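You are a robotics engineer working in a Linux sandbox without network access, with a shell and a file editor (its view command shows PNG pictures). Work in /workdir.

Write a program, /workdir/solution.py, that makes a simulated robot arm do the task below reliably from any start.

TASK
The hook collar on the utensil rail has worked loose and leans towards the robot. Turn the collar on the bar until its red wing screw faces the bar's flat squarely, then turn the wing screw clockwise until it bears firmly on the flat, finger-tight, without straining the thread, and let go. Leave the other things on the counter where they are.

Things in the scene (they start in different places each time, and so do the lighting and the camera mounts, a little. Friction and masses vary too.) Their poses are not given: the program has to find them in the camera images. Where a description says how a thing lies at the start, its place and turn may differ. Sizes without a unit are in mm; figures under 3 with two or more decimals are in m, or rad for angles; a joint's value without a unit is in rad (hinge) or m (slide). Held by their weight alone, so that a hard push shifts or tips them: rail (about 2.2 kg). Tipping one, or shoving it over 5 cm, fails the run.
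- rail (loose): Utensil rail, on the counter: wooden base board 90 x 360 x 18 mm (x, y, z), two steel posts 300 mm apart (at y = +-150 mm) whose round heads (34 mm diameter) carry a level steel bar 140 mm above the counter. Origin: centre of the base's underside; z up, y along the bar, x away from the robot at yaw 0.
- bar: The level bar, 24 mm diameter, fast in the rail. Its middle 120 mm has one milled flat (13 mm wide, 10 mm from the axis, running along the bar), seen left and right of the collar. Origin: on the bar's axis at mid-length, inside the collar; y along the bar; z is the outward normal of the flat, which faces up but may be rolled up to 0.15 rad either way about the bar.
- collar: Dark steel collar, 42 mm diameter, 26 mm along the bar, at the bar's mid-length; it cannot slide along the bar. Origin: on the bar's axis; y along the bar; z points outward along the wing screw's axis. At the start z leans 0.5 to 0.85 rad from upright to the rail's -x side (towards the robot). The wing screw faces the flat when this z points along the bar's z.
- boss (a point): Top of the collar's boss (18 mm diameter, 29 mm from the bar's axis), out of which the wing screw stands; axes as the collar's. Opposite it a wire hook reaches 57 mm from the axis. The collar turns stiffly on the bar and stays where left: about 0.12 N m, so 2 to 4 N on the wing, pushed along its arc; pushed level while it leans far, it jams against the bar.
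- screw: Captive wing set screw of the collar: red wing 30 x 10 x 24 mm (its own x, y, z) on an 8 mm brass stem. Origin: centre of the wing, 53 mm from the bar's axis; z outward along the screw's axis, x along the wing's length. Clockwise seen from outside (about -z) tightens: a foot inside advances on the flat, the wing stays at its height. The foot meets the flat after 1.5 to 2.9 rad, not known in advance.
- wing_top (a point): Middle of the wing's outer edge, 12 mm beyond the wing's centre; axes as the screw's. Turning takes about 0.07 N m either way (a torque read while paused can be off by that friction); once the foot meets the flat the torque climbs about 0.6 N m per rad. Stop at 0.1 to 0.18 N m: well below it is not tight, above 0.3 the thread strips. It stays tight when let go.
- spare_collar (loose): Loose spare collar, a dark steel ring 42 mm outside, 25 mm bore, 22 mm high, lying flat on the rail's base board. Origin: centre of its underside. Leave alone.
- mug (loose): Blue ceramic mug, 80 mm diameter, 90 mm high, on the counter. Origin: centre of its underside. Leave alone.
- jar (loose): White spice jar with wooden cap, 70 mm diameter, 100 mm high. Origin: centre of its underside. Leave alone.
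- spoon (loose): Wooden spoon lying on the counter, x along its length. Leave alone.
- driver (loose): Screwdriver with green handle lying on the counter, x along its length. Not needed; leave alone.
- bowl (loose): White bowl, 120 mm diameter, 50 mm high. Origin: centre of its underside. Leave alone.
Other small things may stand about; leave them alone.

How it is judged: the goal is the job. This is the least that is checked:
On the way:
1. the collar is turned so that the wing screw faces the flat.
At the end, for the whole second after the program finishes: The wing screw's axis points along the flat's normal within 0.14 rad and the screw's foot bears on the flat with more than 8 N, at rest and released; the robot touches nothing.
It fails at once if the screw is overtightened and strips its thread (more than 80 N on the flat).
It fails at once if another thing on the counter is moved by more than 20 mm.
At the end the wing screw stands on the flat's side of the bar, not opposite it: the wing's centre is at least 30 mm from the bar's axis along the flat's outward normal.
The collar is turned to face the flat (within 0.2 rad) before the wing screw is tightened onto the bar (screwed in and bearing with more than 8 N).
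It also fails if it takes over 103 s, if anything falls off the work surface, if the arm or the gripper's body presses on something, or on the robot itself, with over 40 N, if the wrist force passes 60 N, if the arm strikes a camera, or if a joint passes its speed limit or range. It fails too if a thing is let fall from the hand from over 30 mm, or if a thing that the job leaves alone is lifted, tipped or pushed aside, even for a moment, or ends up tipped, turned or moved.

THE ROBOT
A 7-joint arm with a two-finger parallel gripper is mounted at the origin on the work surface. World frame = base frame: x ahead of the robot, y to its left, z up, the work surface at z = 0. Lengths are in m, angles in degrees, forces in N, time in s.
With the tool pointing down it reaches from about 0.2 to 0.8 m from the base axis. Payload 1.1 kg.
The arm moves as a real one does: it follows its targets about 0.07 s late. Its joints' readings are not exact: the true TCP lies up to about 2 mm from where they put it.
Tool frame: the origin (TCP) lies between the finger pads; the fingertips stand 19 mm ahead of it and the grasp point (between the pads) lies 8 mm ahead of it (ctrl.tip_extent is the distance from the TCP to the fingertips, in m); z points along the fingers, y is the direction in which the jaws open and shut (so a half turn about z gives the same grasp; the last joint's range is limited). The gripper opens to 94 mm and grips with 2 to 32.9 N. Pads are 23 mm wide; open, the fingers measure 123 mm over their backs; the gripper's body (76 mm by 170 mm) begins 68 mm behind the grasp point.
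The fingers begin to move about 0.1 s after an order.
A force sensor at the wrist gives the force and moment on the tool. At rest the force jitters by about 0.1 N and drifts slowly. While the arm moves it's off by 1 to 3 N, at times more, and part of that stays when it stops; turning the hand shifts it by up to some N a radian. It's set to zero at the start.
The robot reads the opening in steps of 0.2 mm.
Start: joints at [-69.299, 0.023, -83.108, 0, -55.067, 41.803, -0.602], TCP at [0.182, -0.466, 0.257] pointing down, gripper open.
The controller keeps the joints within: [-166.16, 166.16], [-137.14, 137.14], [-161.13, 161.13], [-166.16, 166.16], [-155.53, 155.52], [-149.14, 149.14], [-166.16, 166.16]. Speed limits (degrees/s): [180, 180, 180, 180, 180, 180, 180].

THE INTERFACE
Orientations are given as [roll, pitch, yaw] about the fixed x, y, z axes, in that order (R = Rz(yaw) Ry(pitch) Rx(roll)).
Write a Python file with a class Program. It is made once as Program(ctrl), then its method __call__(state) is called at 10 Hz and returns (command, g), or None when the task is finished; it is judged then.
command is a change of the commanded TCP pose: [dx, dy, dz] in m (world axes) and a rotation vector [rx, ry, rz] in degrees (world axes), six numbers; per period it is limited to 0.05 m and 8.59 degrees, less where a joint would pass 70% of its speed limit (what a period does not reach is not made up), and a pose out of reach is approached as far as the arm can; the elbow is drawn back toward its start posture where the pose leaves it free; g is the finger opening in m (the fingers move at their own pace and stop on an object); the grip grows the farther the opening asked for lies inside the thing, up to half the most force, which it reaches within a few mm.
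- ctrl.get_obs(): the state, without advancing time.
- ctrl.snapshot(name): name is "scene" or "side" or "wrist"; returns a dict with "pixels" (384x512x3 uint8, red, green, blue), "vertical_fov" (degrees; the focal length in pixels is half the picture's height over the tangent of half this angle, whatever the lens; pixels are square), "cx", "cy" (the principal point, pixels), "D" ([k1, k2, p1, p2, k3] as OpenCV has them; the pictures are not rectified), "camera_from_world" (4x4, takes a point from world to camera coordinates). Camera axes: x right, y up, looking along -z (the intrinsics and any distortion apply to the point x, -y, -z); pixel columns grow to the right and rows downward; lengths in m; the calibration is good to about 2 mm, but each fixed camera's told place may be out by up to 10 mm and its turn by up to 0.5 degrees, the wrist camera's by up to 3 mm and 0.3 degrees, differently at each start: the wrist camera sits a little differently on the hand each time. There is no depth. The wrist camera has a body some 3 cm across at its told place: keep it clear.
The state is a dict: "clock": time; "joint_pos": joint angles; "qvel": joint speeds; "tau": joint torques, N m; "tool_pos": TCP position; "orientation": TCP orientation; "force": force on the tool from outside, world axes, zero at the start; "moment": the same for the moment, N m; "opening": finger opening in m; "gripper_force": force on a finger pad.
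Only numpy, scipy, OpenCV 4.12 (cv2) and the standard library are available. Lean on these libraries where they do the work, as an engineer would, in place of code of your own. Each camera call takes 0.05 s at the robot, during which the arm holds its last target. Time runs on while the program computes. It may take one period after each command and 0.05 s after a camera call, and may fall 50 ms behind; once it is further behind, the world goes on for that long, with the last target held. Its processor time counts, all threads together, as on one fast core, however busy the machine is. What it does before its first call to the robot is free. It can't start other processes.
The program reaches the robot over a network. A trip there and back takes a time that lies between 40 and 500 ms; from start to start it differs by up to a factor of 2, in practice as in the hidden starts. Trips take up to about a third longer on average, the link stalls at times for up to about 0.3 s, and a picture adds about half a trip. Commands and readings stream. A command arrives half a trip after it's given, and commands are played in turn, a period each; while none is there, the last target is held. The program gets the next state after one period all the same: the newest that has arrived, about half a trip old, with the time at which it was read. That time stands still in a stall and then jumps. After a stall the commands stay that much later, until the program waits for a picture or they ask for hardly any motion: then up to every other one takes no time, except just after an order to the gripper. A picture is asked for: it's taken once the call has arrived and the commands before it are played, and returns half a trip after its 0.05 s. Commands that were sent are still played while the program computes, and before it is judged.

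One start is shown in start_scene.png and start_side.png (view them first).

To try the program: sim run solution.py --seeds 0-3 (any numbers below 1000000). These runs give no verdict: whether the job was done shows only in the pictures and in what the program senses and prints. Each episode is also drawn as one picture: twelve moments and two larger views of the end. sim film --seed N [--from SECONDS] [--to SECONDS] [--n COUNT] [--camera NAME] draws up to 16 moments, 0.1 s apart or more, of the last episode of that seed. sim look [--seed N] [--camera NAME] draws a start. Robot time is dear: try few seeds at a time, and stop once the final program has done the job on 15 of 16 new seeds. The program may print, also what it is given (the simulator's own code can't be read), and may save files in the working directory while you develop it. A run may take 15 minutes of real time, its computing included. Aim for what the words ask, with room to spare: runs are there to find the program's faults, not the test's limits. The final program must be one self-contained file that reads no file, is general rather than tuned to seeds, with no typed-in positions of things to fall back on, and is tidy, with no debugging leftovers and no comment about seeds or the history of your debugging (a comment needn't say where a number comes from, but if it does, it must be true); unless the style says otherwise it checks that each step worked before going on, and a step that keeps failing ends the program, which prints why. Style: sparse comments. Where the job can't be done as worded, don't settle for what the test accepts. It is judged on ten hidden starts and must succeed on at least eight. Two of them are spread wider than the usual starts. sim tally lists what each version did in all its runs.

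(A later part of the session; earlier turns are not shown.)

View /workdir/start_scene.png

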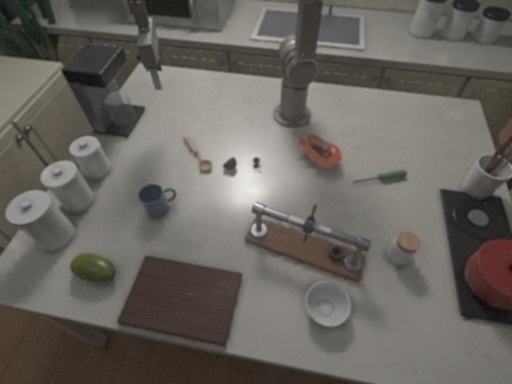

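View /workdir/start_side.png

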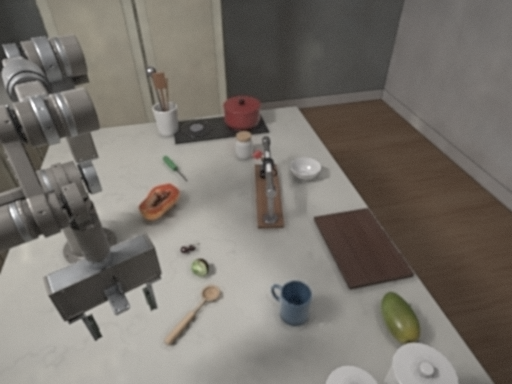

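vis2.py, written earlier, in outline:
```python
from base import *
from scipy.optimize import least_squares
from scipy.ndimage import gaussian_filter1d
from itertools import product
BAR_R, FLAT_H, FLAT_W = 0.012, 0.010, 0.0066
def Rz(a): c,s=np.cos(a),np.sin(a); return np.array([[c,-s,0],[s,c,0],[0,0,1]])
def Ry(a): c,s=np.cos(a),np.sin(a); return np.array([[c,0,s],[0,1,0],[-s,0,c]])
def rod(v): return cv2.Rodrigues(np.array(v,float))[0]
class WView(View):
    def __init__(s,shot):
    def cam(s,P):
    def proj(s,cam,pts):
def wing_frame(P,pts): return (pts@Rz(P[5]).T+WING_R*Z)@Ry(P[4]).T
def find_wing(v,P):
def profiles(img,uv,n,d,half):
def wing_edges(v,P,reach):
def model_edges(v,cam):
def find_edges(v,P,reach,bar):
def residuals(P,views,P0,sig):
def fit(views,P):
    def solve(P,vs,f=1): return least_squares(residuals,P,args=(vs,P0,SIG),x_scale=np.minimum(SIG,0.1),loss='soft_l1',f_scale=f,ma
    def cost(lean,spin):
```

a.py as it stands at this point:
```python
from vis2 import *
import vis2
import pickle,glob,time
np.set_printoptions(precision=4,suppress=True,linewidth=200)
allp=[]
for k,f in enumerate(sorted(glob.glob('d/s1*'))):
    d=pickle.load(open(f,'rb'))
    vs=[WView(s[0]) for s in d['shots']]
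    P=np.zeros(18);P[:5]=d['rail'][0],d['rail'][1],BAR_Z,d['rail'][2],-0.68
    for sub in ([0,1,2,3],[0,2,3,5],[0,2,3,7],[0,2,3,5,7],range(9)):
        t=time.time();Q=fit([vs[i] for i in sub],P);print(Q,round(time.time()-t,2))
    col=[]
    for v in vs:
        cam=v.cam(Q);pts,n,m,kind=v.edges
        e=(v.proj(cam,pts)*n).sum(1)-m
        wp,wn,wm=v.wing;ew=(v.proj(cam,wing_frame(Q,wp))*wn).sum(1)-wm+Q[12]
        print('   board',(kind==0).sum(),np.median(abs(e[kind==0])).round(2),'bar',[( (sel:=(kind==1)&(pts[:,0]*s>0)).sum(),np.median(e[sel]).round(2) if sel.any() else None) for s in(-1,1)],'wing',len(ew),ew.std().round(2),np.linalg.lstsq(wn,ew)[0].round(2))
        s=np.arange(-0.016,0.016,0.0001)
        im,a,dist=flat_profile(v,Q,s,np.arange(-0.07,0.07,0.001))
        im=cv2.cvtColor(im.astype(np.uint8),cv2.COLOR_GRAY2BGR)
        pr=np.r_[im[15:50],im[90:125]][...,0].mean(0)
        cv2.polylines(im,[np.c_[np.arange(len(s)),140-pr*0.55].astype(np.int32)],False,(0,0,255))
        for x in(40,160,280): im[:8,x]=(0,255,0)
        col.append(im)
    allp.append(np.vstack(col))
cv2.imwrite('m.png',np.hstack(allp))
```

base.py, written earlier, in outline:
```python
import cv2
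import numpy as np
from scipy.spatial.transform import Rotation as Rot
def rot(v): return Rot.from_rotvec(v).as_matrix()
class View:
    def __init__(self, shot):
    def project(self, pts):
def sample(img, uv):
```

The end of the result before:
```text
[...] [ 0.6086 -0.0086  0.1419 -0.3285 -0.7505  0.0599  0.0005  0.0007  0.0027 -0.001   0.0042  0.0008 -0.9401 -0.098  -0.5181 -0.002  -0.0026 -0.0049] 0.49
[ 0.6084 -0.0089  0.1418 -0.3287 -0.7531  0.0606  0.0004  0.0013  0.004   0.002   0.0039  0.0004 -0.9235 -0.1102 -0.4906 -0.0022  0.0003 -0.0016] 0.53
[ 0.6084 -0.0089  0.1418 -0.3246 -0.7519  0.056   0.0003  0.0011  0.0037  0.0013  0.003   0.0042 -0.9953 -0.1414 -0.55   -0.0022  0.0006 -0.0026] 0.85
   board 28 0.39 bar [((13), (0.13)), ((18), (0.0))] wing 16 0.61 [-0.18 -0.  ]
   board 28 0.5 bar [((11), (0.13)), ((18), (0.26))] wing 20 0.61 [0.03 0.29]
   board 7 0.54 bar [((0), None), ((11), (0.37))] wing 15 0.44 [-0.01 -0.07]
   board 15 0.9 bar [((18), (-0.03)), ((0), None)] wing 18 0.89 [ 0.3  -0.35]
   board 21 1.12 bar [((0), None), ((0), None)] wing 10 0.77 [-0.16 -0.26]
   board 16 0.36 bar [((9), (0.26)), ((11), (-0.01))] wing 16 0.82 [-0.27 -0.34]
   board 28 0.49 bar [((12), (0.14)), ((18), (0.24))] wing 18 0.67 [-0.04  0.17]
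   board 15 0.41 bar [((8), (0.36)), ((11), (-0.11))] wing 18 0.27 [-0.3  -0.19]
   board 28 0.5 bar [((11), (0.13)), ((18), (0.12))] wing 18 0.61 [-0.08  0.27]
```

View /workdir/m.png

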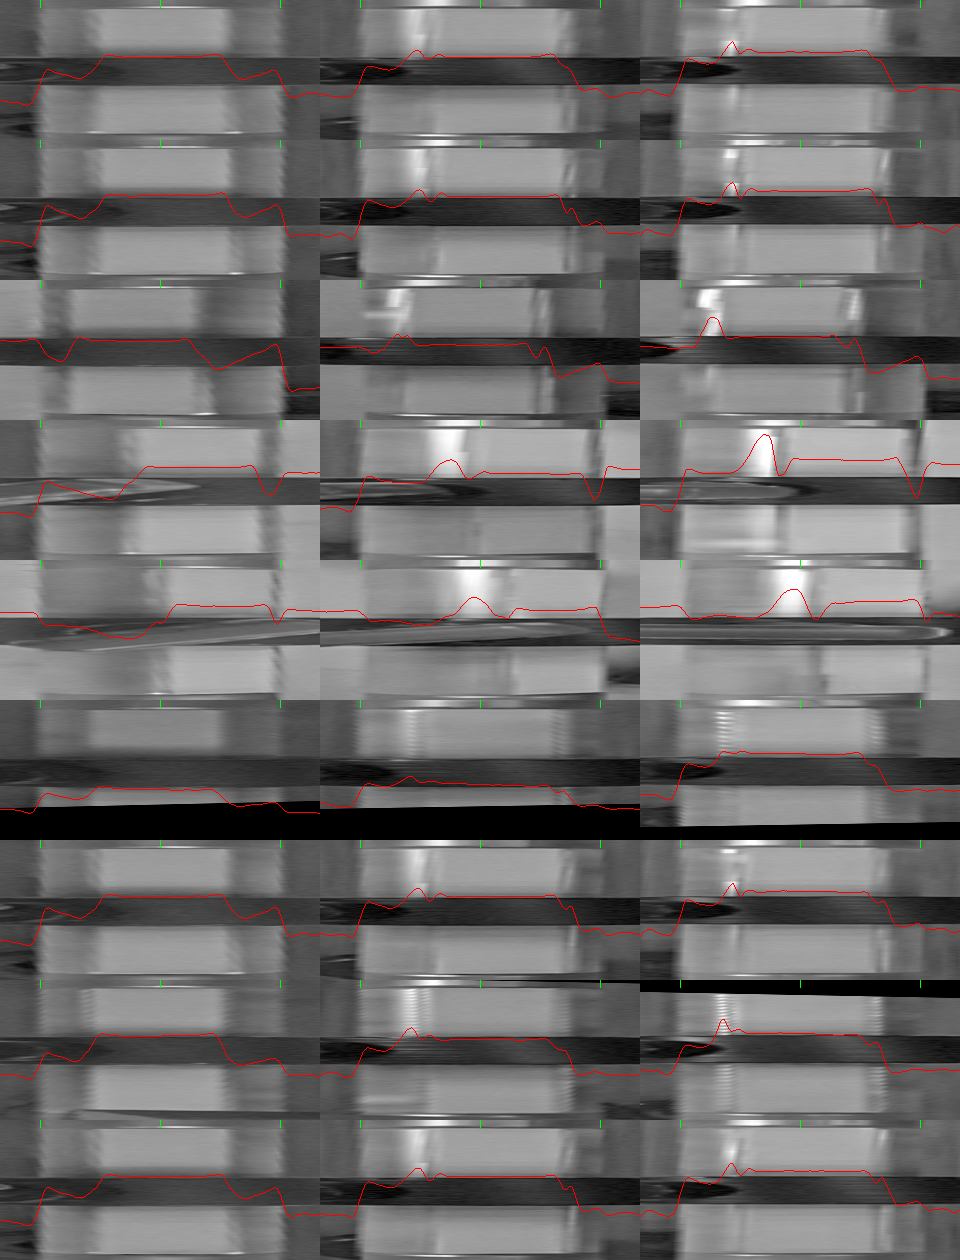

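```bash
cd /workdir; cat >> vis2.py <<'E'

ROLLS=np.arange(-0.3,0.301,0.005)
def flat_scores(v,P,half=0.0060):
    cam=v.cam(P)
    u=np.arange(-0.009,0.00901,0.0002); ys=np.r_[-0.055:-0.0195:0.001,0.02:0.0555:0.001]
    out=[]
    for roll in ROLLS:
        g=(u[None,:,None]*X+ys[:,None,None]*Y+FLAT_H*Z)@Ry(roll).T
        im=sample(v.grey,v.proj(cam,g)).reshape(4,-1,len(u)).mean(1)
        gr=np.log(0.25+abs(np.gradient(im,axis=1))).mean(0)
        out.append(gr[(abs(u)>half)&(abs(u)<half+0.0012)].mean()-gr[(abs(u)<=half)&(abs(u)>half-0.002)].mean()-0.5*gr[abs(u)<=half].mean())
    return np.array(out)
E
cat > a.py <<'E'
from vis2 import *
import pickle,glob,time
np.set_printoptions(precision=3,suppress=True,linewidth=200)
img=np.full((900,1200,3),255,np.uint8)
for k,f in enumerate(sorted(glob.glob('d/s1*'))):
    d=pickle.load(open(f,'rb'))
    vs=[WView(s[0]) for s in d['shots']]
    P=np.zeros(18);P[:5]=d['rail'][0],d['rail'][1],BAR_Z,d['rail'][2],-0.68
    Q=fit(vs,P)
    for j,h in enumerate((0.0054,0.0058,0.0062)):
        t=time.time();S=np.array([flat_scores(v,Q,h) for v in vs]);print(h,ROLLS[S.argmax(1)],ROLLS[S.sum(0).argmax()].round(3),time.time()-t)
        for i,s in enumerate(S):
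            cv2.polylines(img,[np.c_[k*400+np.arange(len(s))*3,j*300+200-s*70].astype(np.int32)],False,[(0,0,0),(0,0,255),(0,200,0),(255,0,0),(255,255,0),(255,0,255),(0,0,0),(0,150,255),(0,0,0)][i])
cv2.imwrite('m.png',img)
E
python3 a.py
```

View /workdir/m.png

```text
0.0054 [-0.035 -0.025 -0.045 -0.02  -0.035 -0.05  -0.03  -0.03  -0.03 ] -0.03 1.2219860553741455
0.0058 [-0.035 -0.02  -0.045 -0.01  -0.02  -0.035 -0.025 -0.03  -0.03 ] -0.03 1.3644351959228516
0.0062 [-0.055 -0.08   0.025 -0.105  0.005 -0.015 -0.085 -0.09  -0.08 ] 0.005 1.5016858577728271
0.0054 [0.095 0.115 0.125 0.12  0.14  0.085 0.095 0.085 0.095] 0.115 1.1856896877288818
0.0058 [0.05  0.095 0.11  0.11  0.155 0.04  0.07  0.175 0.065] 0.07 1.1673650741577148
0.0062 [0.185 0.05  0.2   0.02  0.165 0.    0.185 0.205 0.185] 0.185 1.2782456874847412
0.0054 [ 0.045  0.05   0.045  0.07   0.095  0.04   0.04  -0.005  0.05 ] 0.045 1.0991935729980469
0.0058 [ 0.     0.025  0.11   0.065  0.12  -0.03  -0.005 -0.055  0.015] 0.015 1.1026334762573242
0.0062 [ 0.12  -0.015  0.155  0.095  0.14  -0.075 -0.045  0.12   0.07 ] 0.125 1.1716265678405762
```

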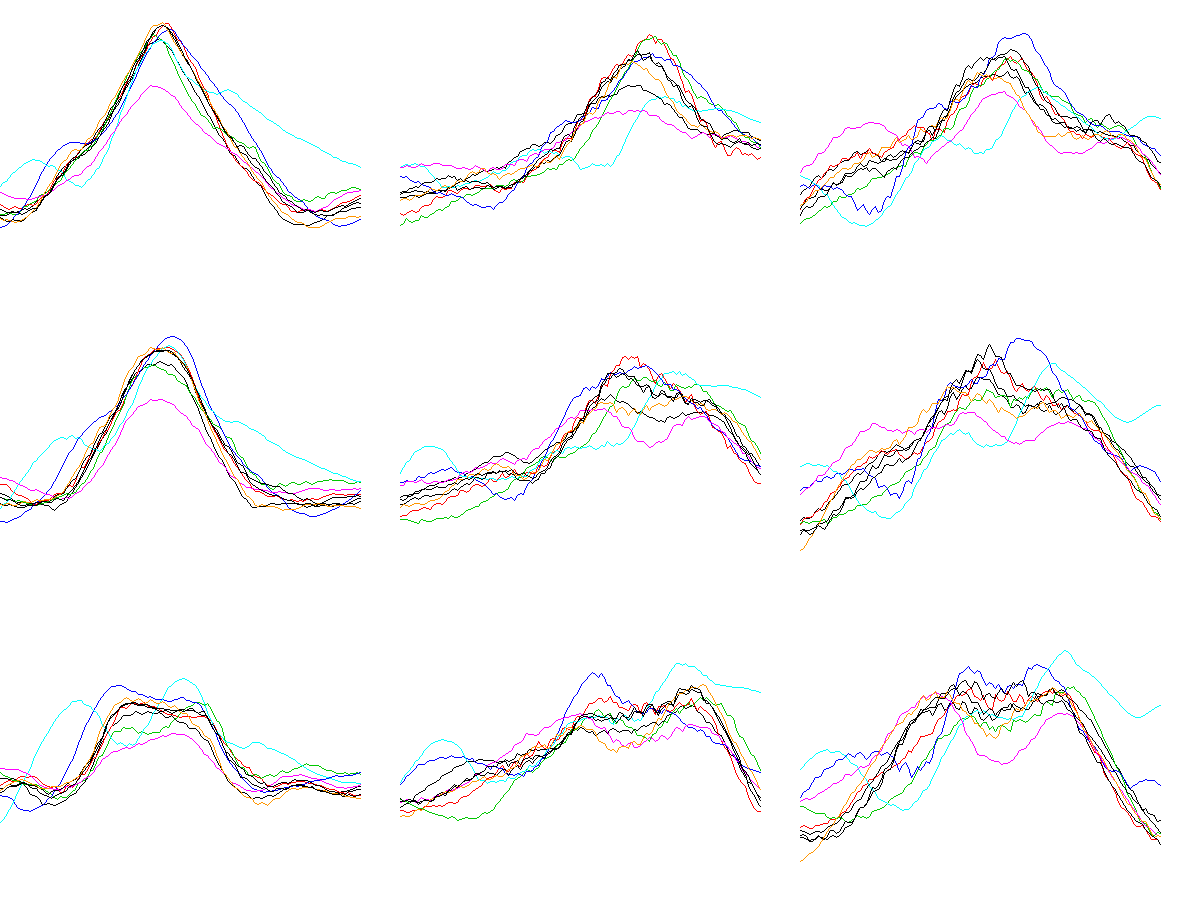

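```bash
cd /workdir; cat > k.py <<'E'
from base import *
import pickle,glob
from scipy.optimize import least_squares
np.set_printoptions(precision=3,suppress=True,linewidth=200)
L=[pickle.load(open(f,'rb'))['log'] for f in sorted(glob.glob('d/s1*'))]
S=[l[0] for g in L for l in g[::3]]
ax=[Z,Y,-Y,Z,-Y,Y,Z]
def frames(q):
    R=np.eye(3);o=[R]
    for a,x in zip(ax,np.radians(q)): R=R@rot(a*x);o.append(R)
    return o
A=np.vstack([np.hstack(frames(s['joint_pos'])) for s in S]);b=np.concatenate([s['tool_pos'] for s in S])
x=np.linalg.solve(A.T@A+1e-6*np.eye(24),A.T@b);print(x.reshape(8,3),abs(A@x-b).max())
print(frames(S[40]['joint_pos'])[-1].T@Rot.from_euler('xyz',S[40]['orientation'],degrees=True).as_matrix())
for g in L:
    st=[l[0] for l in g]
    Rs=[Rot.from_euler('xyz',s['orientation'],degrees=True).as_matrix() for s in st]
    A=np.vstack([np.hstack([R,np.eye(3)]) for R in Rs]);b=np.concatenate([s['force'] for s in st])
    x=np.linalg.lstsq(A,b)[0];e=(A@x-b).reshape(-1,3);print('F',x,e.std(0),abs(e).max(0))
    sk=lambda v:np.cross(np.eye(3),v)
    A=np.vstack([np.hstack([R,np.eye(3),sk(Z)@R]) for R in Rs]);b=np.concatenate([s['moment'] for s in st])
    x=np.linalg.lstsq(A,b)[0];m=(A@x-b).reshape(-1,3);print('M',x,m.std(0),abs(m).max(0))
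for i in range(125,175): print(round(st[i]['clock'],2),st[i]['joint_pos'][6].round(1),e[i],m[i],st[i]['tau'][6].round(3),(st[i]['tool_pos']-g[i][1])*1000)
E
python3 k.py
```

```text
[[-0.    -0.     0.126]
 [ 0.     0.004  0.126]
 [-0.     0.004  0.325]
 [-0.     0.004  0.211]
 [ 0.    -0.002  0.211]
 [ 0.    -0.002  0.123]
 [ 0.    -0.002  0.14 ]
 [ 0.     0.     0.14 ]] 9.278184714966997e-08
[[ 1. -0. -0.]
 [ 0.  1.  0.]
 [ 0. -0.  1.]]
F [-0.856  0.21  -0.44  -0.433  0.801 -0.439] [0.571 0.528 0.597] [2.604 1.645 1.908]
M [ 0.001  0.009  0.027 -0.004 -0.004  0.011  0.004 -0.001  0.589] [0.008 0.01  0.009] [0.045 0.044 0.026]
F [ 1.136  0.599 -0.05  -0.405 -1.11  -0.197] [0.518 0.582 0.544] [1.545 1.782 1.871]
M [ 0.019  0.049  0.006 -0.045  0.005 -0.001  0.003 -0.04   0.583] [0.011 0.012 0.008] [0.028 0.049 0.033]
F [-0.262  0.161 -0.156 -0.253 -0.085 -0.176] [0.55  0.573 0.496] [2.41  1.744 1.477]
M [ 0.003 -0.01   0.013 -0.008 -0.007  0.013 -0.022 -0.001  0.585] [0.009 0.009 0.007] [0.038 0.035 0.019]
14.4 -68.1 [-0.389  0.582  0.461] [ 0.001  0.003 -0.006] -0.223 [0.339 7.17  2.315]
14.51 -69.7 [0.048 0.188 0.348] [-0.004  0.007 -0.002] -0.216 [0.802 4.834 2.802]
14.6 -70.6 [ 0.232 -0.535 -0.549] [ 0.012 -0.013  0.008] -0.217 [0.983 2.289 2.409]
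14.7 -71.0 [-0.317 -0.039 -0.186] [ 0.01   0.001 -0.012] -0.209 [0.917 0.653 1.727]
14.8 -71.1 [ 0.209 -0.095  0.305] [0.007 0.011 0.002] -0.202 [0.557 0.054 1.299]
15.18 -71.1 [ 0.235 -0.378  0.14 ] [-0.005  0.003 -0.002] -0.212 [ 0.119 -0.405  0.761]
15.29 -71.1 [ 0.268 -0.145 -0.02 ] [ 0.005 -0.002  0.011] -0.194 [ 0.235 -0.878  0.691]
15.38 -71.1 [ 0.198 -0.382  0.088] [-0.001  0.005  0.006] -0.074 [ 0.545 -2.257  0.69 ]
15.48 -70.8 [ 0.422 -0.087 -0.531] [-0.004 -0.005 -0.008] 0.231 [ 1.081 -4.46   0.69 ]
15.59 -69.6 [ 0.306 -0.176 -0.361] [ 0.006 -0.005  0.001] 0.232 [ 1.708 -7.4    0.673]
15.68 -68.0 [-0.278 -0.469 -0.47 ] [-0.005 -0.    -0.   ] 0.245 [  2.21  -10.975   0.569]
15.79 -65.4 [ 0.335 -0.373 -0.695] [ 0.012  0.013 -0.004] 0.237 [  3.1   -13.672   0.471]
15.88 -62.7 [ 0.007 -0.452 -0.722] [ 0.01  -0.034 -0.003] 0.25 [  3.699 -15.406   0.661]
15.99 -58.9 [ 0.222  1.021 -0.219] [-0.004 -0.007 -0.008] 0.253 [  3.983 -16.137   0.663]
16.09 -55.0 [ 0.33  -1.281 -0.412] [ 0.001 -0.002 -0.005] 0.241 [  4.259 -16.965   0.711]
16.18 -51.5 [0.562 0.247 0.38 ] [ 0.    -0.004 -0.002] 0.264 [  4.699 -18.533   0.755]
16.28 -46.5 [-0.628  0.22  -0.302] [-0.001 -0.01   0.005] 0.257 [  4.8   -18.589   0.775]
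16.38 -42.1 [-0.276  0.471 -0.534] [ 0.003  0.009 -0.005] 0.26 [  5.089 -19.442   0.8  ]
16.49 -36.2 [-0.344  1.518  0.372] [ 0.003  0.004 -0.006] 0.269 [  4.962 -18.617   0.829]
16.59 -31.0 [-0.366  0.756 -0.33 ] [-0.004 -0.002 -0.003] 0.267 [  5.049 -18.604   0.84 ]
16.68 -26.2 [ 1.175 -0.097  0.775] [-0.007 -0.002 -0.015] 0.255 [  5.221 -18.957   0.871]
16.78 -20.9 [1.244 0.679 0.507] [-0.005  0.003 -0.004] 0.273 [  5.246 -18.647   0.907]
16.79 -20.5 [0.62  0.651 0.307] [ 0.006 -0.007  0.003] 0.257 [  6.576 -24.011   0.901]
16.99 -10.8 [-0.542 -0.287  1.001] [-0.038 -0.021  0.015] 0.185 [  5.039 -17.791   0.967]
17.09 -8.8 [-0.245 -0.583 -0.078] [ 0.024  0.002 -0.009] 0.27 [  5.911 -20.536   0.916]
17.19 -4.4 [1.016 0.587 0.068] [ 0.007 -0.011 -0.006] 0.263 [  5.576 -19.973   0.774]
17.28 -0.2 [-0.394 -0.523 -0.683] [ 0.004  0.    -0.   ] 0.267 [  5.349 -18.832   0.876]
17.38 3.8 [ 0.076 -1.744 -0.241] [-0.001 -0.    -0.005] 0.244 [  5.107 -17.507   0.934]
17.48 8.1 [-0.223  0.334  0.842] [ 0.011 -0.003 -0.008] 0.251 [  4.59  -15.167   0.967]
17.58 11.6 [-0.883  0.034 -0.328] [-0.01  -0.003 -0.005] 0.241 [  4.113 -13.077   0.96 ]
17.69 14.8 [ 0.12   0.135 -0.125] [-0.005 -0.003  0.009] 0.239 [  3.513 -10.477   0.965]
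17.78 17.1 [ 0.783 -0.264  0.42 ] [-0.009 -0.002 -0.008] 0.227 [ 2.996 -8.226  0.969]
17.89 19.0 [0.208 0.137 0.176] [-0.009  0.01  -0.006] 0.217 [ 2.446 -5.817  0.955]
17.98 20.0 [ 0.183 -0.398 -0.365] [ 0.003 -0.006 -0.003] 0.206 [ 1.738 -4.146  0.744]
18.09 20.5 [-0.249 -0.115 -0.143] [-0.019  0.007  0.001] 0.209 [ 0.891 -2.324  0.741]
18.54 20.5 [ 0.016 -0.35  -0.317] [0.002 0.003 0.009] 0.189 [ 0.008 -0.533  0.85 ]
18.64 20.5 [-0.057 -0.478 -0.337] [-0.007  0.008 -0.001] 0.21 [-0.462 -0.699  0.828]
18.74 20.5 [-0.218 -0.603 -0.361] [-0.005  0.001  0.005] 0.232 [-1.759 -1.253  0.81 ]
18.84 20.8 [-0.45  -0.467 -0.137] [ 0.004  0.011 -0.001] 0.22 [-3.84  -2.062  0.826]
18.95 21.9 [-0.184 -0.722  0.063] [ 0.012 -0.011 -0.009] 0.215 [-6.673 -2.802  0.812]
18.97 22.1 [-0.049 -0.772  0.22 ] [-0.001 -0.001  0.002] 0.224 [-10.094  -4.199   0.806]
19.14 25.3 [-0.498  0.124  0.284] [-0.009  0.021 -0.002] 0.206 [-11.069  -4.163   0.623]
19.25 25.9 [ 0.255  0.118 -0.033] [-0.006 -0.012 -0.004] 0.254 [-13.947  -5.679   0.579]
19.34 27.8 [ 0.414  0.22  -0.043] [ 0.007 -0.007 -0.005] 0.243 [-16.479  -7.062   0.955]
19.44 30.8 [-0.028 -0.502  0.859] [ 0.009 -0.004  0.002] 0.248 [-17.682  -7.731   0.93 ]
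19.54 34.3 [ 0.04  -0.395  0.411] [ 0.014  0.002 -0.003] 0.244 [-18.953  -8.238   0.75 ]
19.65 38.5 [-0.66   0.368  0.198] [ 0.003 -0.    -0.001] 0.249 [-19.553  -8.463   0.713]
19.75 42.6 [ 0.509 -0.341 -0.28 ] [-0.005 -0.018 -0.003] 0.261 [-20.284  -8.777   0.73 ]
19.85 47.1 [1.015 0.821 0.299] [ 0.008 -0.    -0.012] 0.266 [-20.788  -8.963   0.734]
19.95 51.7 [-0.633 -0.568  1.138] [ 0.007 -0.017 -0.001] 0.269 [-21.07   -9.062   0.734]
```

```bash
cd /workdir; cat > solution.py <<'E'
"""Turn the rail's collar until its wing screw faces the bar's flat, then tighten the screw."""
from dataclasses import dataclass, replace
from itertools import product

import cv2
import numpy as np
from scipy.ndimage import gaussian_filter1d
from scipy.optimize import least_squares
from scipy.spatial.transform import Rotation

cv2.setNumThreads(1)
X, Y, Z = np.eye(3)

BAR_Z, BAR_R, FLAT_H = 0.140, 0.012, 0.010
BOARD = np.array([0.045, 0.180, 0.018])
WING_R = 0.053
WING_HALF = np.array([0.015, 0.005, 0.012])
WING_ROUND = 0.002
WING_CORNERS = np.array(list(product((-1, 1), repeat=3))) * (WING_HALF - WING_ROUND)

DOWN = np.diag([-1.0, 1.0, -1.0])
GRASP_AHEAD = 0.008
WIDE, READY, SHUT = 0.094, 0.046, 0.003
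LAST_JOINT_MAX = np.radians(160)


class Failure(Exception):
    pass


def rot(vec):
    return cv2.Rodrigues(np.array(vec, float))[0]


def rotvec(R):
    return Rotation.from_matrix(R).as_rotvec()


def wrap(angle, period):
    return (angle + period / 2) % period - period / 2


# ---------------------------------------------------------------- vision

class Picture:
    def __init__(self, shot):
        r, g, b = shot["pixels"].astype(np.float32).transpose(2, 0, 1)
        self.grey = 0.3 * r + 0.59 * g + 0.11 * b
        self.warm = r - b
        self.red = r - 2 * g + b
        self.f = r.shape[0] / 2 / np.tan(np.radians(shot["vertical_fov"]) / 2)
        self.c = np.array([shot["cx"], shot["cy"]])
        self.k1, self.k2 = shot["D"][:2]
        pose = np.diag([1.0, -1.0, -1.0, 1.0]) @ shot["camera_from_world"]
        self.R, self.t = pose[:3, :3], pose[:3, 3]

    def pixel(self, p):
        xy = p[..., :2] / p[..., 2:]
        r2 = (xy ** 2).sum(-1, keepdims=True)
        return xy * (1 + r2 * (self.k1 + self.k2 * r2)) * self.f + self.c


def sample(image, uv):
    return cv2.remap(image, uv.astype(np.float32), None, cv2.INTER_LINEAR)


def find_rail(pictures):
    """Rough x, y and yaw of the wooden base board, from the fixed cameras."""
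    step = 0.005
    xs, ys = np.arange(0.05, 0.95, step), np.arange(-0.6, 0.6, step)
    grid = np.stack(np.broadcast_arrays(xs[:, None], ys[None], BOARD[2]), -1)
    wood = 0
    for pic in pictures:
        warm = cv2.GaussianBlur(pic.warm / (3 * pic.grey + 30), (0, 0), 1)
        top = sample(warm, pic.pixel(grid @ pic.R.T + pic.t))
        wood = wood + np.clip((top - np.median(top) - 0.03) / 0.08, 0, 1) / len(pictures)
    kx, ky = np.mgrid[-44:45, -44:45] * step
    best = (-1, 0, 0, 0)
    for yaw in np.radians(np.arange(-60, 61, 3)):
        u = abs(kx * np.cos(yaw) + ky * np.sin(yaw))
        w = abs(ky * np.cos(yaw) - kx * np.sin(yaw))
        inner = (u < BOARD[0]) & (w < BOARD[1])
        ring = (u < BOARD[0] + 0.03) & (w < BOARD[1] + 0.025) & ~inner
        kernel = (inner / inner.sum() - ring / ring.sum()).astype(np.float32)
        score = cv2.filter2D(wood, -1, kernel, borderType=cv2.BORDER_CONSTANT)
        score[np.hypot(grid[..., 0], grid[..., 1]) > 0.8] = -1
        i, j = np.unravel_index(score.argmax(), score.shape)
        best = max(best, (score[i, j], xs[i], ys[j], yaw))
    return best


class Model:
    """The rail and its screw in the robot's frame, with the wrist camera's mounting error."""
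    SPREAD = np.array([0.05, 0.05, 0.002, 0.2, 0.003, 0.003, 1.0, 10.0,
                       0.002, 0.002, 0.002, 0.003, 0.003, 0.003, 0.5, 0.3, 0.5])
    LEAN, SPIN, MOUNT = 6, 7, slice(8, 14)

    def __init__(self, v):
        self.v = v
        self.centre, self.yaw, self.lean, self.spin = v[:3], v[3], v[6], v[7]
        self.axes = rot(self.yaw * Z) @ rot([v[4], v[5], 0])
        self.screw = rot(self.lean * Y) @ rot(self.spin * Z)
        self.mount_shift, self.mount_turn = v[8:11], rot(v[11:14])
        self.wing_bias, self.bar_bias, self.board_bias = v[14:]

    @classmethod
    def rough(cls, x, y, yaw):
        return cls(np.r_[x, y, BAR_Z, yaw, 0, 0, -0.68, np.zeros(10)])

    def with_value(self, index, value):
        v = self.v.copy()
        v[index] = value
        return Model(v)

    def on_wing(self, points):
        return (points + WING_R * Z) @ self.screw.T

    @property
    def wing_centre(self):
        return self.centre + self.axes @ self.screw @ Z * WING_R


class Camera:
    """A wrist picture as seen from the model's rail frame."""

    def __init__(self, pic, model):
        self.pic = pic
        self.R = model.mount_turn @ pic.R @ model.axes
        self.t = model.mount_turn @ (pic.R @ model.centre + pic.t) + model.mount_shift
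        self.eye = -self.R.T @ self.t

    def project(self, points):
        return self.pic.pixel(points @ self.R.T + self.t)

    def scale(self, point):
        return self.pic.f / (self.R[2] @ point + self.t[2])


def slopes(image, uv, normals, reach, blur):
    """Gradient of the image across short edge pieces: offsets, slopes, and which are in view."""
    fine, pad = 8, 2
    offsets = np.arange(-(reach + pad) * fine, (reach + pad) * fine + 1) / fine
    along = normals[:, ::-1] * [1, -1]
    grid = (uv[:, None, None] + normals[:, None, None] * offsets[:, None, None]
            + along[:, None, None] * np.arange(-3, 4)[:, None])
    profile = sample(image, grid.reshape(len(uv), -1, 2)).reshape(grid.shape[:3]).mean(2)
    slope = fine * gaussian_filter1d(profile, blur * fine, axis=1, order=1)
    seen = ((grid > 0) & (grid < np.array(image.shape[::-1]) - 1)).all((1, 2, 3))
    keep = slice(pad * fine, -pad * fine)
    return offsets[keep], slope[:, keep], seen


def peaks(offsets, strength, least):
    i = strength.argmax(1)
    return offsets[i], (strength.max(1) > least) & (i > 0) & (i < len(offsets) - 1)


def wood_edges(pic, model, reach, with_bar):
    """Where the wood ends in the picture: at the board's rim and at the bar's outline."""
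    cam = Camera(pic, model)
    rows = []
    for s in (-1, 1):
        zx, zy = np.where(s * cam.eye[:2] < BOARD[:2], BOARD[2], 0) - BAR_Z
        rows += [([s * BOARD[0], y, zx], Y, s * X, False) for y in np.linspace(-0.16, 0.16, 11)]
        rows += [([x, s * BOARD[1], zy], X, s * Y, False) for x in (-0.036, -0.028, 0.028, 0.036)]
        if with_bar:
            graze = np.arccos(BAR_R / np.hypot(cam.eye[0], cam.eye[2]))
            n = rot((np.arctan2(cam.eye[0], cam.eye[2]) + s * graze) * Y) @ Z
            rows += [(BAR_R * n + side * y * Y, Y, -n, True)
                     for side in (-1, 1) for y in np.linspace(0.02, 0.1, 9)]
    points, along, outward, is_bar = map(np.array, zip(*rows))
    uv = cam.project(points)
    normals = (cam.project(points + 1e-3 * along) - uv)[:, ::-1] * [1, -1]
    sign = np.sign(((cam.project(points + 1e-3 * outward) - uv) * normals).sum(1))
    normals *= (sign / np.linalg.norm(normals, axis=1))[:, None]
    offsets, slope, seen = slopes(pic.warm, uv, normals, reach, 1.0)
    shift, ok = peaks(offsets, -slope, 3.5)
    ok &= seen
    return points[ok], normals[ok], ((uv * normals).sum(1) + shift)[ok], is_bar[ok]


COMPASS = np.array([[np.cos(a), np.sin(a)] for a in np.arange(24) * np.pi / 12])


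def wing_blob(pic, model):
    """Extent of the red blob nearest the expected wing along each compass direction."""
    expected = Camera(pic, model).project(model.on_wing(np.zeros(3)))
    red, grey = (cv2.GaussianBlur(a, (0, 0), 0.8) for a in (pic.red, pic.grey))
    count, labels, stats, centres = cv2.connectedComponentsWithStats(
        (red > 0.45 * grey + 12).astype(np.uint8))
    distance = np.linalg.norm(centres - expected, axis=1)
    near = [i for i in range(1, count) if stats[i, cv2.CC_STAT_AREA] > 120 and distance[i] < 60]
    if not near:
        return None
    core = labels == min(near, key=lambda i: distance[i])
    _, grown = cv2.connectedComponents((red > 0.45 * np.median(red[core])).astype(np.uint8))
    pixels = np.argwhere(grown == np.bincount(grown[core]).argmax())[:, ::-1]
    return (pixels @ COMPASS.T).max(0) + 1.5


def wing_extent(cam, model):
    corners = model.on_wing(WING_CORNERS)
    return (cam.project(corners) @ COMPASS.T).max(0) + WING_ROUND * cam.scale(corners.mean(0))


def wing_edges(pic, model, reach):
    """The wing's outline, on the sharper brightness edges close to where the model puts it."""
    cam = Camera(pic, model)
    corners = cam.project(model.on_wing(WING_CORNERS))
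    hull = cv2.convexHull(corners.astype(np.float32), returnPoints=False)[:, 0]
    points, normals = [], []
    for a, b in zip(hull, np.roll(hull, 1)):
        edge = corners[b] - corners[a]
        length = np.linalg.norm(edge)
        n = edge[::-1] * [1, -1] / length
        pieces = int(length / 6)
        for k in range(pieces):
            points.append(WING_CORNERS[a] + (k + 0.5) / pieces * (WING_CORNERS[b] - WING_CORNERS[a]))
            normals.append(n * np.sign(n @ (corners[a] - corners.mean(0))))
    points, normals = np.array(points), np.array(normals)
    uv = cam.project(model.on_wing(points))
    rim = uv + normals * (WING_ROUND * cam.scale(model.on_wing(np.zeros(3))) + model.wing_bias)
    offsets, grey, seen = slopes(pic.grey, rim, normals, reach, 0.5)
    red = slopes(pic.red, rim, normals, reach, 0.5)[1]
    shift, ok = peaks(offsets, abs(grey) - 1.5 * red, 6)
    ok &= seen
    return points[ok], normals[ok], ((uv * normals).sum(1) + shift + model.wing_bias)[ok]


def misfit(pic, model, wood, blob=None, wing=None):
    cam = Camera(pic, model)
    points, normals, found, is_bar = wood
    error = (cam.project(points) * normals).sum(1) - found
    parts = [np.where(is_bar, 2 * (error + model.bar_bias), 0.7 * (error + model.board_bias))]
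    if blob is not None:
        parts.append(wing_extent(cam, model) - blob)
    if wing is not None:
        points, normals, found = wing
        error = (cam.project(model.on_wing(points)) * normals).sum(1) - found
        parts.append(2 * (error + model.wing_bias))
    return np.concatenate(parts)


def fit(pictures, prior, spread):
    """Fit the model to wrist pictures, coarse to fine. Returns None if it does not match them."""
    def solve(model, features):
        def residuals(v):
            trial = Model(v)
            return np.concatenate([(v - prior.v) / spread]
                                  + [misfit(p, trial, *f) for p, f in zip(pictures, features)])
        result = least_squares(residuals, model.v, x_scale=np.minimum(spread, 0.1),
                               loss="soft_l1", max_nfev=12, ftol=1e-3)
        return Model(result.x)

    model = solve(prior, [(wood_edges(pictures[0], prior, 20, False),)])
    blobs = [wing_blob(p, model) for p in pictures]
    if any(b is None for b in blobs):
        return None

    def shape_error(trial):
        errors = [wing_extent(Camera(p, trial), trial) - b for p, b in zip(pictures, blobs)]
        return sum(np.var(e + np.roll(e, len(e) // 2)) for e in errors)

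    model = min((model.with_value(Model.SPIN, s) for s in np.radians(np.arange(-90, 90, 10))),
                key=shape_error)
    for reach, with_bar in ((8, False), (5, True)):
        model = solve(model, [(wood_edges(p, model, reach, with_bar), b)
                              for p, b in zip(pictures, blobs)])
    for reach in (3, 2):
        features = [(wood_edges(p, model, 3, True), None, wing_edges(p, model, reach))
                    for p in pictures]
        model = solve(model, features)
    bar_points = np.mean([f[0][3].sum() for f in features])
    blob_error = np.mean([np.median(abs(wing_extent(Camera(p, model), model) - b))
                          for p, b in zip(pictures, blobs)])
    print("DBG fit", model.v.round(4), bar_points, round(blob_error, 2))
    return model if bar_points >= 6 and blob_error < 2.5 else None


ROLLS = np.arange(-0.25, 0.251, 0.005)


def flat_evidence(pic, model):
    """For each roll: how evenly shaded the flat would be, and how uneven the bar just beside it."""
    cam = Camera(pic, model)
    across = np.arange(-0.012, 0.012, 0.0002)
    along = np.r_[-np.linspace(0.02, 0.055, 36), np.linspace(0.02, 0.055, 36)]
    strip = sample(pic.grey, cam.project(across[:, None] * X + along[:, None, None] * Y + FLAT_H * Z))
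    strip = strip.reshape(4, -1, len(across)).mean(1)
    uneven = np.log(0.25 + abs(np.gradient(strip, axis=1))).mean(0)
    u = np.arange(-0.0065, 0.0066, 0.0002)
    x = np.outer(np.cos(ROLLS), u) + FLAT_H * np.sin(ROLLS)[:, None]
    z = FLAT_H * np.cos(ROLLS)[:, None] - np.outer(np.sin(ROLLS), u)
    ex, _, ez = cam.eye
    level = np.interp(ex + (x - ex) * (FLAT_H - ez) / (z - ez), across, uneven)
    on_flat, rim = abs(u) < 0.0054, abs(u) > 0.0034
    return (level[:, ~on_flat].mean(1) - level[:, on_flat & rim].mean(1)
            - 0.5 * level[:, on_flat].mean(1))


def flat_roll(evidence):
    return ROLLS[gaussian_filter1d(np.mean(evidence, 0), 3, mode="nearest").argmax()]


# ---------------------------------------------------------------- robot

class Program:
    def __init__(self, ctrl):
        self.ctrl = ctrl
        self.state = ctrl.get_obs()
        self.p, self.R = self.pose()
        self.opening = WIDE
        self.job = self.run()

    def __call__(self, state):
        self.state = state
        return next(self.job, None)

    def pose(self):
        R = Rotation.from_euler("xyz", self.state["orientation"], degrees=True).as_matrix()
        return np.array(self.state["tool_pos"]), R

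    def step(self, p, R):
        command = np.r_[p - self.p, np.degrees(rotvec(R @ self.R.T))]
        self.p, self.R = p, R
        return command, self.opening

    def hold(self, periods):
        for _ in range(periods):
            yield self.step(self.p, self.R)

    def move(self, p, R, speed=0.28, turn_rate=1.2):
        p0, R0 = self.p, self.R
        turn = rotvec(R @ R0.T)
        n = 3 + int(15 * max(np.linalg.norm(p - p0) / speed, np.linalg.norm(turn) / turn_rate))
        for s in np.arange(1, n + 1) / n:
            s = s * s * (3 - 2 * s)
            yield self.step(p0 + s * (p - p0), rot(s * turn) @ R0)

    def settle(self):
        yield from self.hold(3)
        for _ in range(20):
            if np.linalg.norm(self.pose()[0] - self.p) < 0.004 and max(abs(self.state["qvel"])) < 0.6:
                return
            yield from self.hold(1)

    def look(self, model, tilt, spin, distance):
        frame = model.axes @ rot(tilt * Y)
        R = frame @ rot(spin * Z) @ DOWN
        eye = model.centre + frame @ Z * distance
        yield from self.move(eye + R @ (0.015 * X - self.camera_in_hand), R)
        yield from self.settle()
        return Picture(self.ctrl.snapshot("wrist"))

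    def arrive(self, p, R):
        """Move, then take out what the servos leave over."""
        yield from self.move(p, R, speed=0.12)
        yield from self.settle()
        yield from self.hold(2)
        at, facing = self.pose()
        yield from self.move(self.p + p - at, R @ facing.T @ self.R)
        yield from self.settle()

    def run(self):
        self.tag = "start"
        fixed = [Picture(self.ctrl.snapshot(n)) for n in ("scene", "side")]
        wrist = Picture(self.ctrl.snapshot("wrist"))
        self.camera_in_hand = self.R.T @ (-wrist.R.T @ wrist.t - self.p)
        score, x, y, yaw = find_rail(fixed)
        model = Model.rough(x, y, yaw)
        yield from self.move(self.p + 0.05 * Z, self.R)
        pics = [(yield from self.look(model, 0, 0, 0.27))]
        model = fit(pics, model, Model.SPREAD)
        for tilt, spin in ((0.2, 0), (-0.25, 0), (0, 1.3), (0, -1.3)):
            pics.append((yield from self.look(model, tilt, spin, 0.225)))
        model = fit(pics, Model.rough(*model.centre[:2], model.yaw), Model.SPREAD)
        ev = [flat_evidence(p, model) for p in pics]
        roll = flat_roll(ev)
        print("roll", roll, [flat_roll([e]).round(3) for e in ev], self.state["clock"])

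        spin = wrap(model.spin, np.pi)
        W = model.axes @ rot(model.lean * Y) @ rot(spin * Z)
        beta = np.clip(np.arctan2(W[2, 0], W[2, 2]), -0.5, 0.5)
        R = W @ rot(beta * Y) @ DOWN
        p = model.wing_centre - GRASP_AHEAD * R[:, 2]
        self.opening = READY
        self.tag = "approach"
        yield from self.move(p - 0.05 * R[:, 2], R)
        yield from self.arrive(p, R)
        self.tag = "zero"
        yield from self.hold(5)
        self.tag = "close"
        self.opening = SHUT
        yield from self.hold(20)
        p0, R0 = self.p, self.R
        for k in range(3):
            for s in (1, -1, 0):
                self.tag = f"probe{k}{s}"
                yield self.step(p0 + s * 0.0005 * model.axes[:, k], R0)
                yield from self.hold(6)
        self.tag = "arc"
        n = 60
        for k in range(1, n + 1):
            Q = rot(model.axes[:, 1] * (roll - model.lean) * k / n)
            yield self.step(model.centre + Q @ (p0 - model.centre), Q @ R0)
        yield from self.hold(8)
        self.tag = "open"
        self.opening = READY
        yield from self.hold(10)
        yield from self.move(self.p - 0.05 * self.R[:, 2], self.R)
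        self.opening = WIDE
        model = model.with_value(Model.LEAN, roll)
        pics = []
        for tilt, spin in ((0.15, 0), (-0.15, 0), (0, 1.3)):
            pics.append((yield from self.look(model, tilt, spin, 0.225)))
        spread = Model.SPREAD.copy()
        spread[Model.MOUNT] *= 0.2
        model = fit(pics, model, spread)
        ev2 = [flat_evidence(p, model) for p in pics]
        print("roll", flat_roll(ev2), [flat_roll([e]).round(3) for e in ev2], self.state["clock"])
        spin = wrap(model.spin - 1.3, np.pi) + 1.3
        R = model.axes @ rot(model.lean * Y) @ rot(spin * Z) @ DOWN
        p = model.wing_centre - GRASP_AHEAD * R[:, 2]
        self.opening = READY
        self.tag = "approach2"
        yield from self.move(p - 0.05 * R[:, 2], R)
        yield from self.arrive(p, R)
        self.tag = "zero2"
        ms = []
        for _ in range(6):
            yield from self.hold(1)
            ms.append(self.state["moment"])
        m0 = np.mean(ms, 0)
        self.tag = "close2"
        self.opening = SHUT
        yield from self.hold(20)
        self.tag = "twist"
        R0, axis = self.R, R[:, 2]
        a, high = 0, 0
        while a < 3.2 and self.state["joint_pos"][6] < 160 and high < 2:
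            a += 0.04 if a < 1.3 else 0.015
            yield self.step(self.p, rot(a * axis) @ R0)
            high = high + 1 if -(self.state["moment"] - m0) @ axis > 0.115 else 0
        self.tag = "pause"
        yield from self.hold(15)
        self.tag = "open2"
        self.opening = READY
        yield from self.hold(10)
        yield from self.move(self.p - 0.05 * self.R[:, 2], self.R)
E
cat > wrap.txt <<'E'

import pickle as _pk
_Base = Program
class _Ctl:
    def __init__(s,c): s.c=c; s.shots=[]; s.tip_extent=c.tip_extent
    def get_obs(s): return s.c.get_obs()
    def snapshot(s,n):
        r=s.c.snapshot(n); s.shots.append((n,r)); return r
class Program(_Base):
    def __init__(s,c):
        s.tag='';s.log=[];np.set_printoptions(suppress=True,linewidth=200,precision=4); super().__init__(_Ctl(c))
    def __call__(s,st):
        try: r=super().__call__(st)
        except Exception:
            import traceback; print(traceback.format_exc()); r=None
        g=s.job; names=[]
        while g is not None and getattr(g,'gi_frame',None) is not None: names.append(g.gi_code.co_name); g=g.gi_yieldfrom
        s.log.append((st,s.p.copy(),s.R.copy(),s.opening,s.tag or '/'.join(names[1:])))
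        if r is None:
            k=abs(s.ctrl.shots[0][1]['camera_from_world'][0,3])
            print('LOG',f'{k:.5f}')
            _pk.dump(dict(log=s.log,shots=s.ctrl.shots),open(f'/workdir/d/r_{k:.5f}.pkl','wb'))
        return r
E
cat > show.py <<'E'
import pickle,sys,numpy as np
from scipy.spatial.transform import Rotation as Ro
np.set_printoptions(precision=2,suppress=True,linewidth=220,floatmode='fixed',sign=' ')
L=pickle.load(open(f'd/r_{sys.argv[1]}.pkl','rb'))['log']
t0,t1,k=float(sys.argv[2]),float(sys.argv[3]),int(sys.argv[4])
for st,p,R,g,tag in L[::k]:
    if t0<=st['clock']<=t1:
        Rm=Ro.from_euler('xyz',st['orientation'],degrees=True).as_matrix()
        print(f"{st['clock']:.1f} {tag[-22:]} q7 {st['joint_pos'][6]:.1f} F",st['force'],'M',st['moment'],f"Tz {-st['moment']@Rm[:,2]:.3f} e",(st['tool_pos']-p)*1000,np.degrees(Ro.from_matrix(Rm@R.T).as_rotvec()),f"g {st['opening']*1000:.1f} {st['gripper_force']:.1f}")
E
cat solution.py wrap.txt > dev.py; sim run dev.py --seeds 1
```

```text
seed 1: ran (67.23 s, 0.33 s of it while the program computed)
  peaks (forces smoothed over 0.04 s; joint_speed as a share of its limit): {'wrist_N': 22.01, 'joint_speed': 0.53}
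  printed:
    DBG fit [ 0.4402  0.135   0.139   0.3614 -0.0011  0.0005 -0.6482 -0.7154 -0.     -0.0002  0.001  -0.0006  0.0011  0.0003 -0.7403 -0.3463 -0.3146] 30.0 0.35
    DBG fit [ 0.4421  0.1333  0.1408  0.3535 -0.0027 -0.0006 -0.6425 -0.7256 -0.0015  0.0007  0.0015 -0.0004  0.0007 -0.0075 -0.9497 -0.2408 -0.7263] 21.8 0.63
    roll -0.04499999999999982 [np.float64(-0.045), np.float64(-0.045), np.float64(-0.025), np.float64(-0.05), np.float64(-0.05)] 14.15
    DBG fit [ 0.4406  0.1322  0.1405  0.3541 -0.0034 -0.     -0.0489 -0.7386 -0.0015  0.0005  0.0016 -0.0005  0.0007 -0.0075 -0.0609 -0.2674 -0.6364] 20.333333333333332 0.69
    roll -0.039999999999999813 [np.float64(-0.05), np.float64(-0.03), np.float64(-0.04)] 40.3667
    LOG 0.09437
seed 1 drawn, picture: /workdir/pics/film_6_1.png
1 run
```

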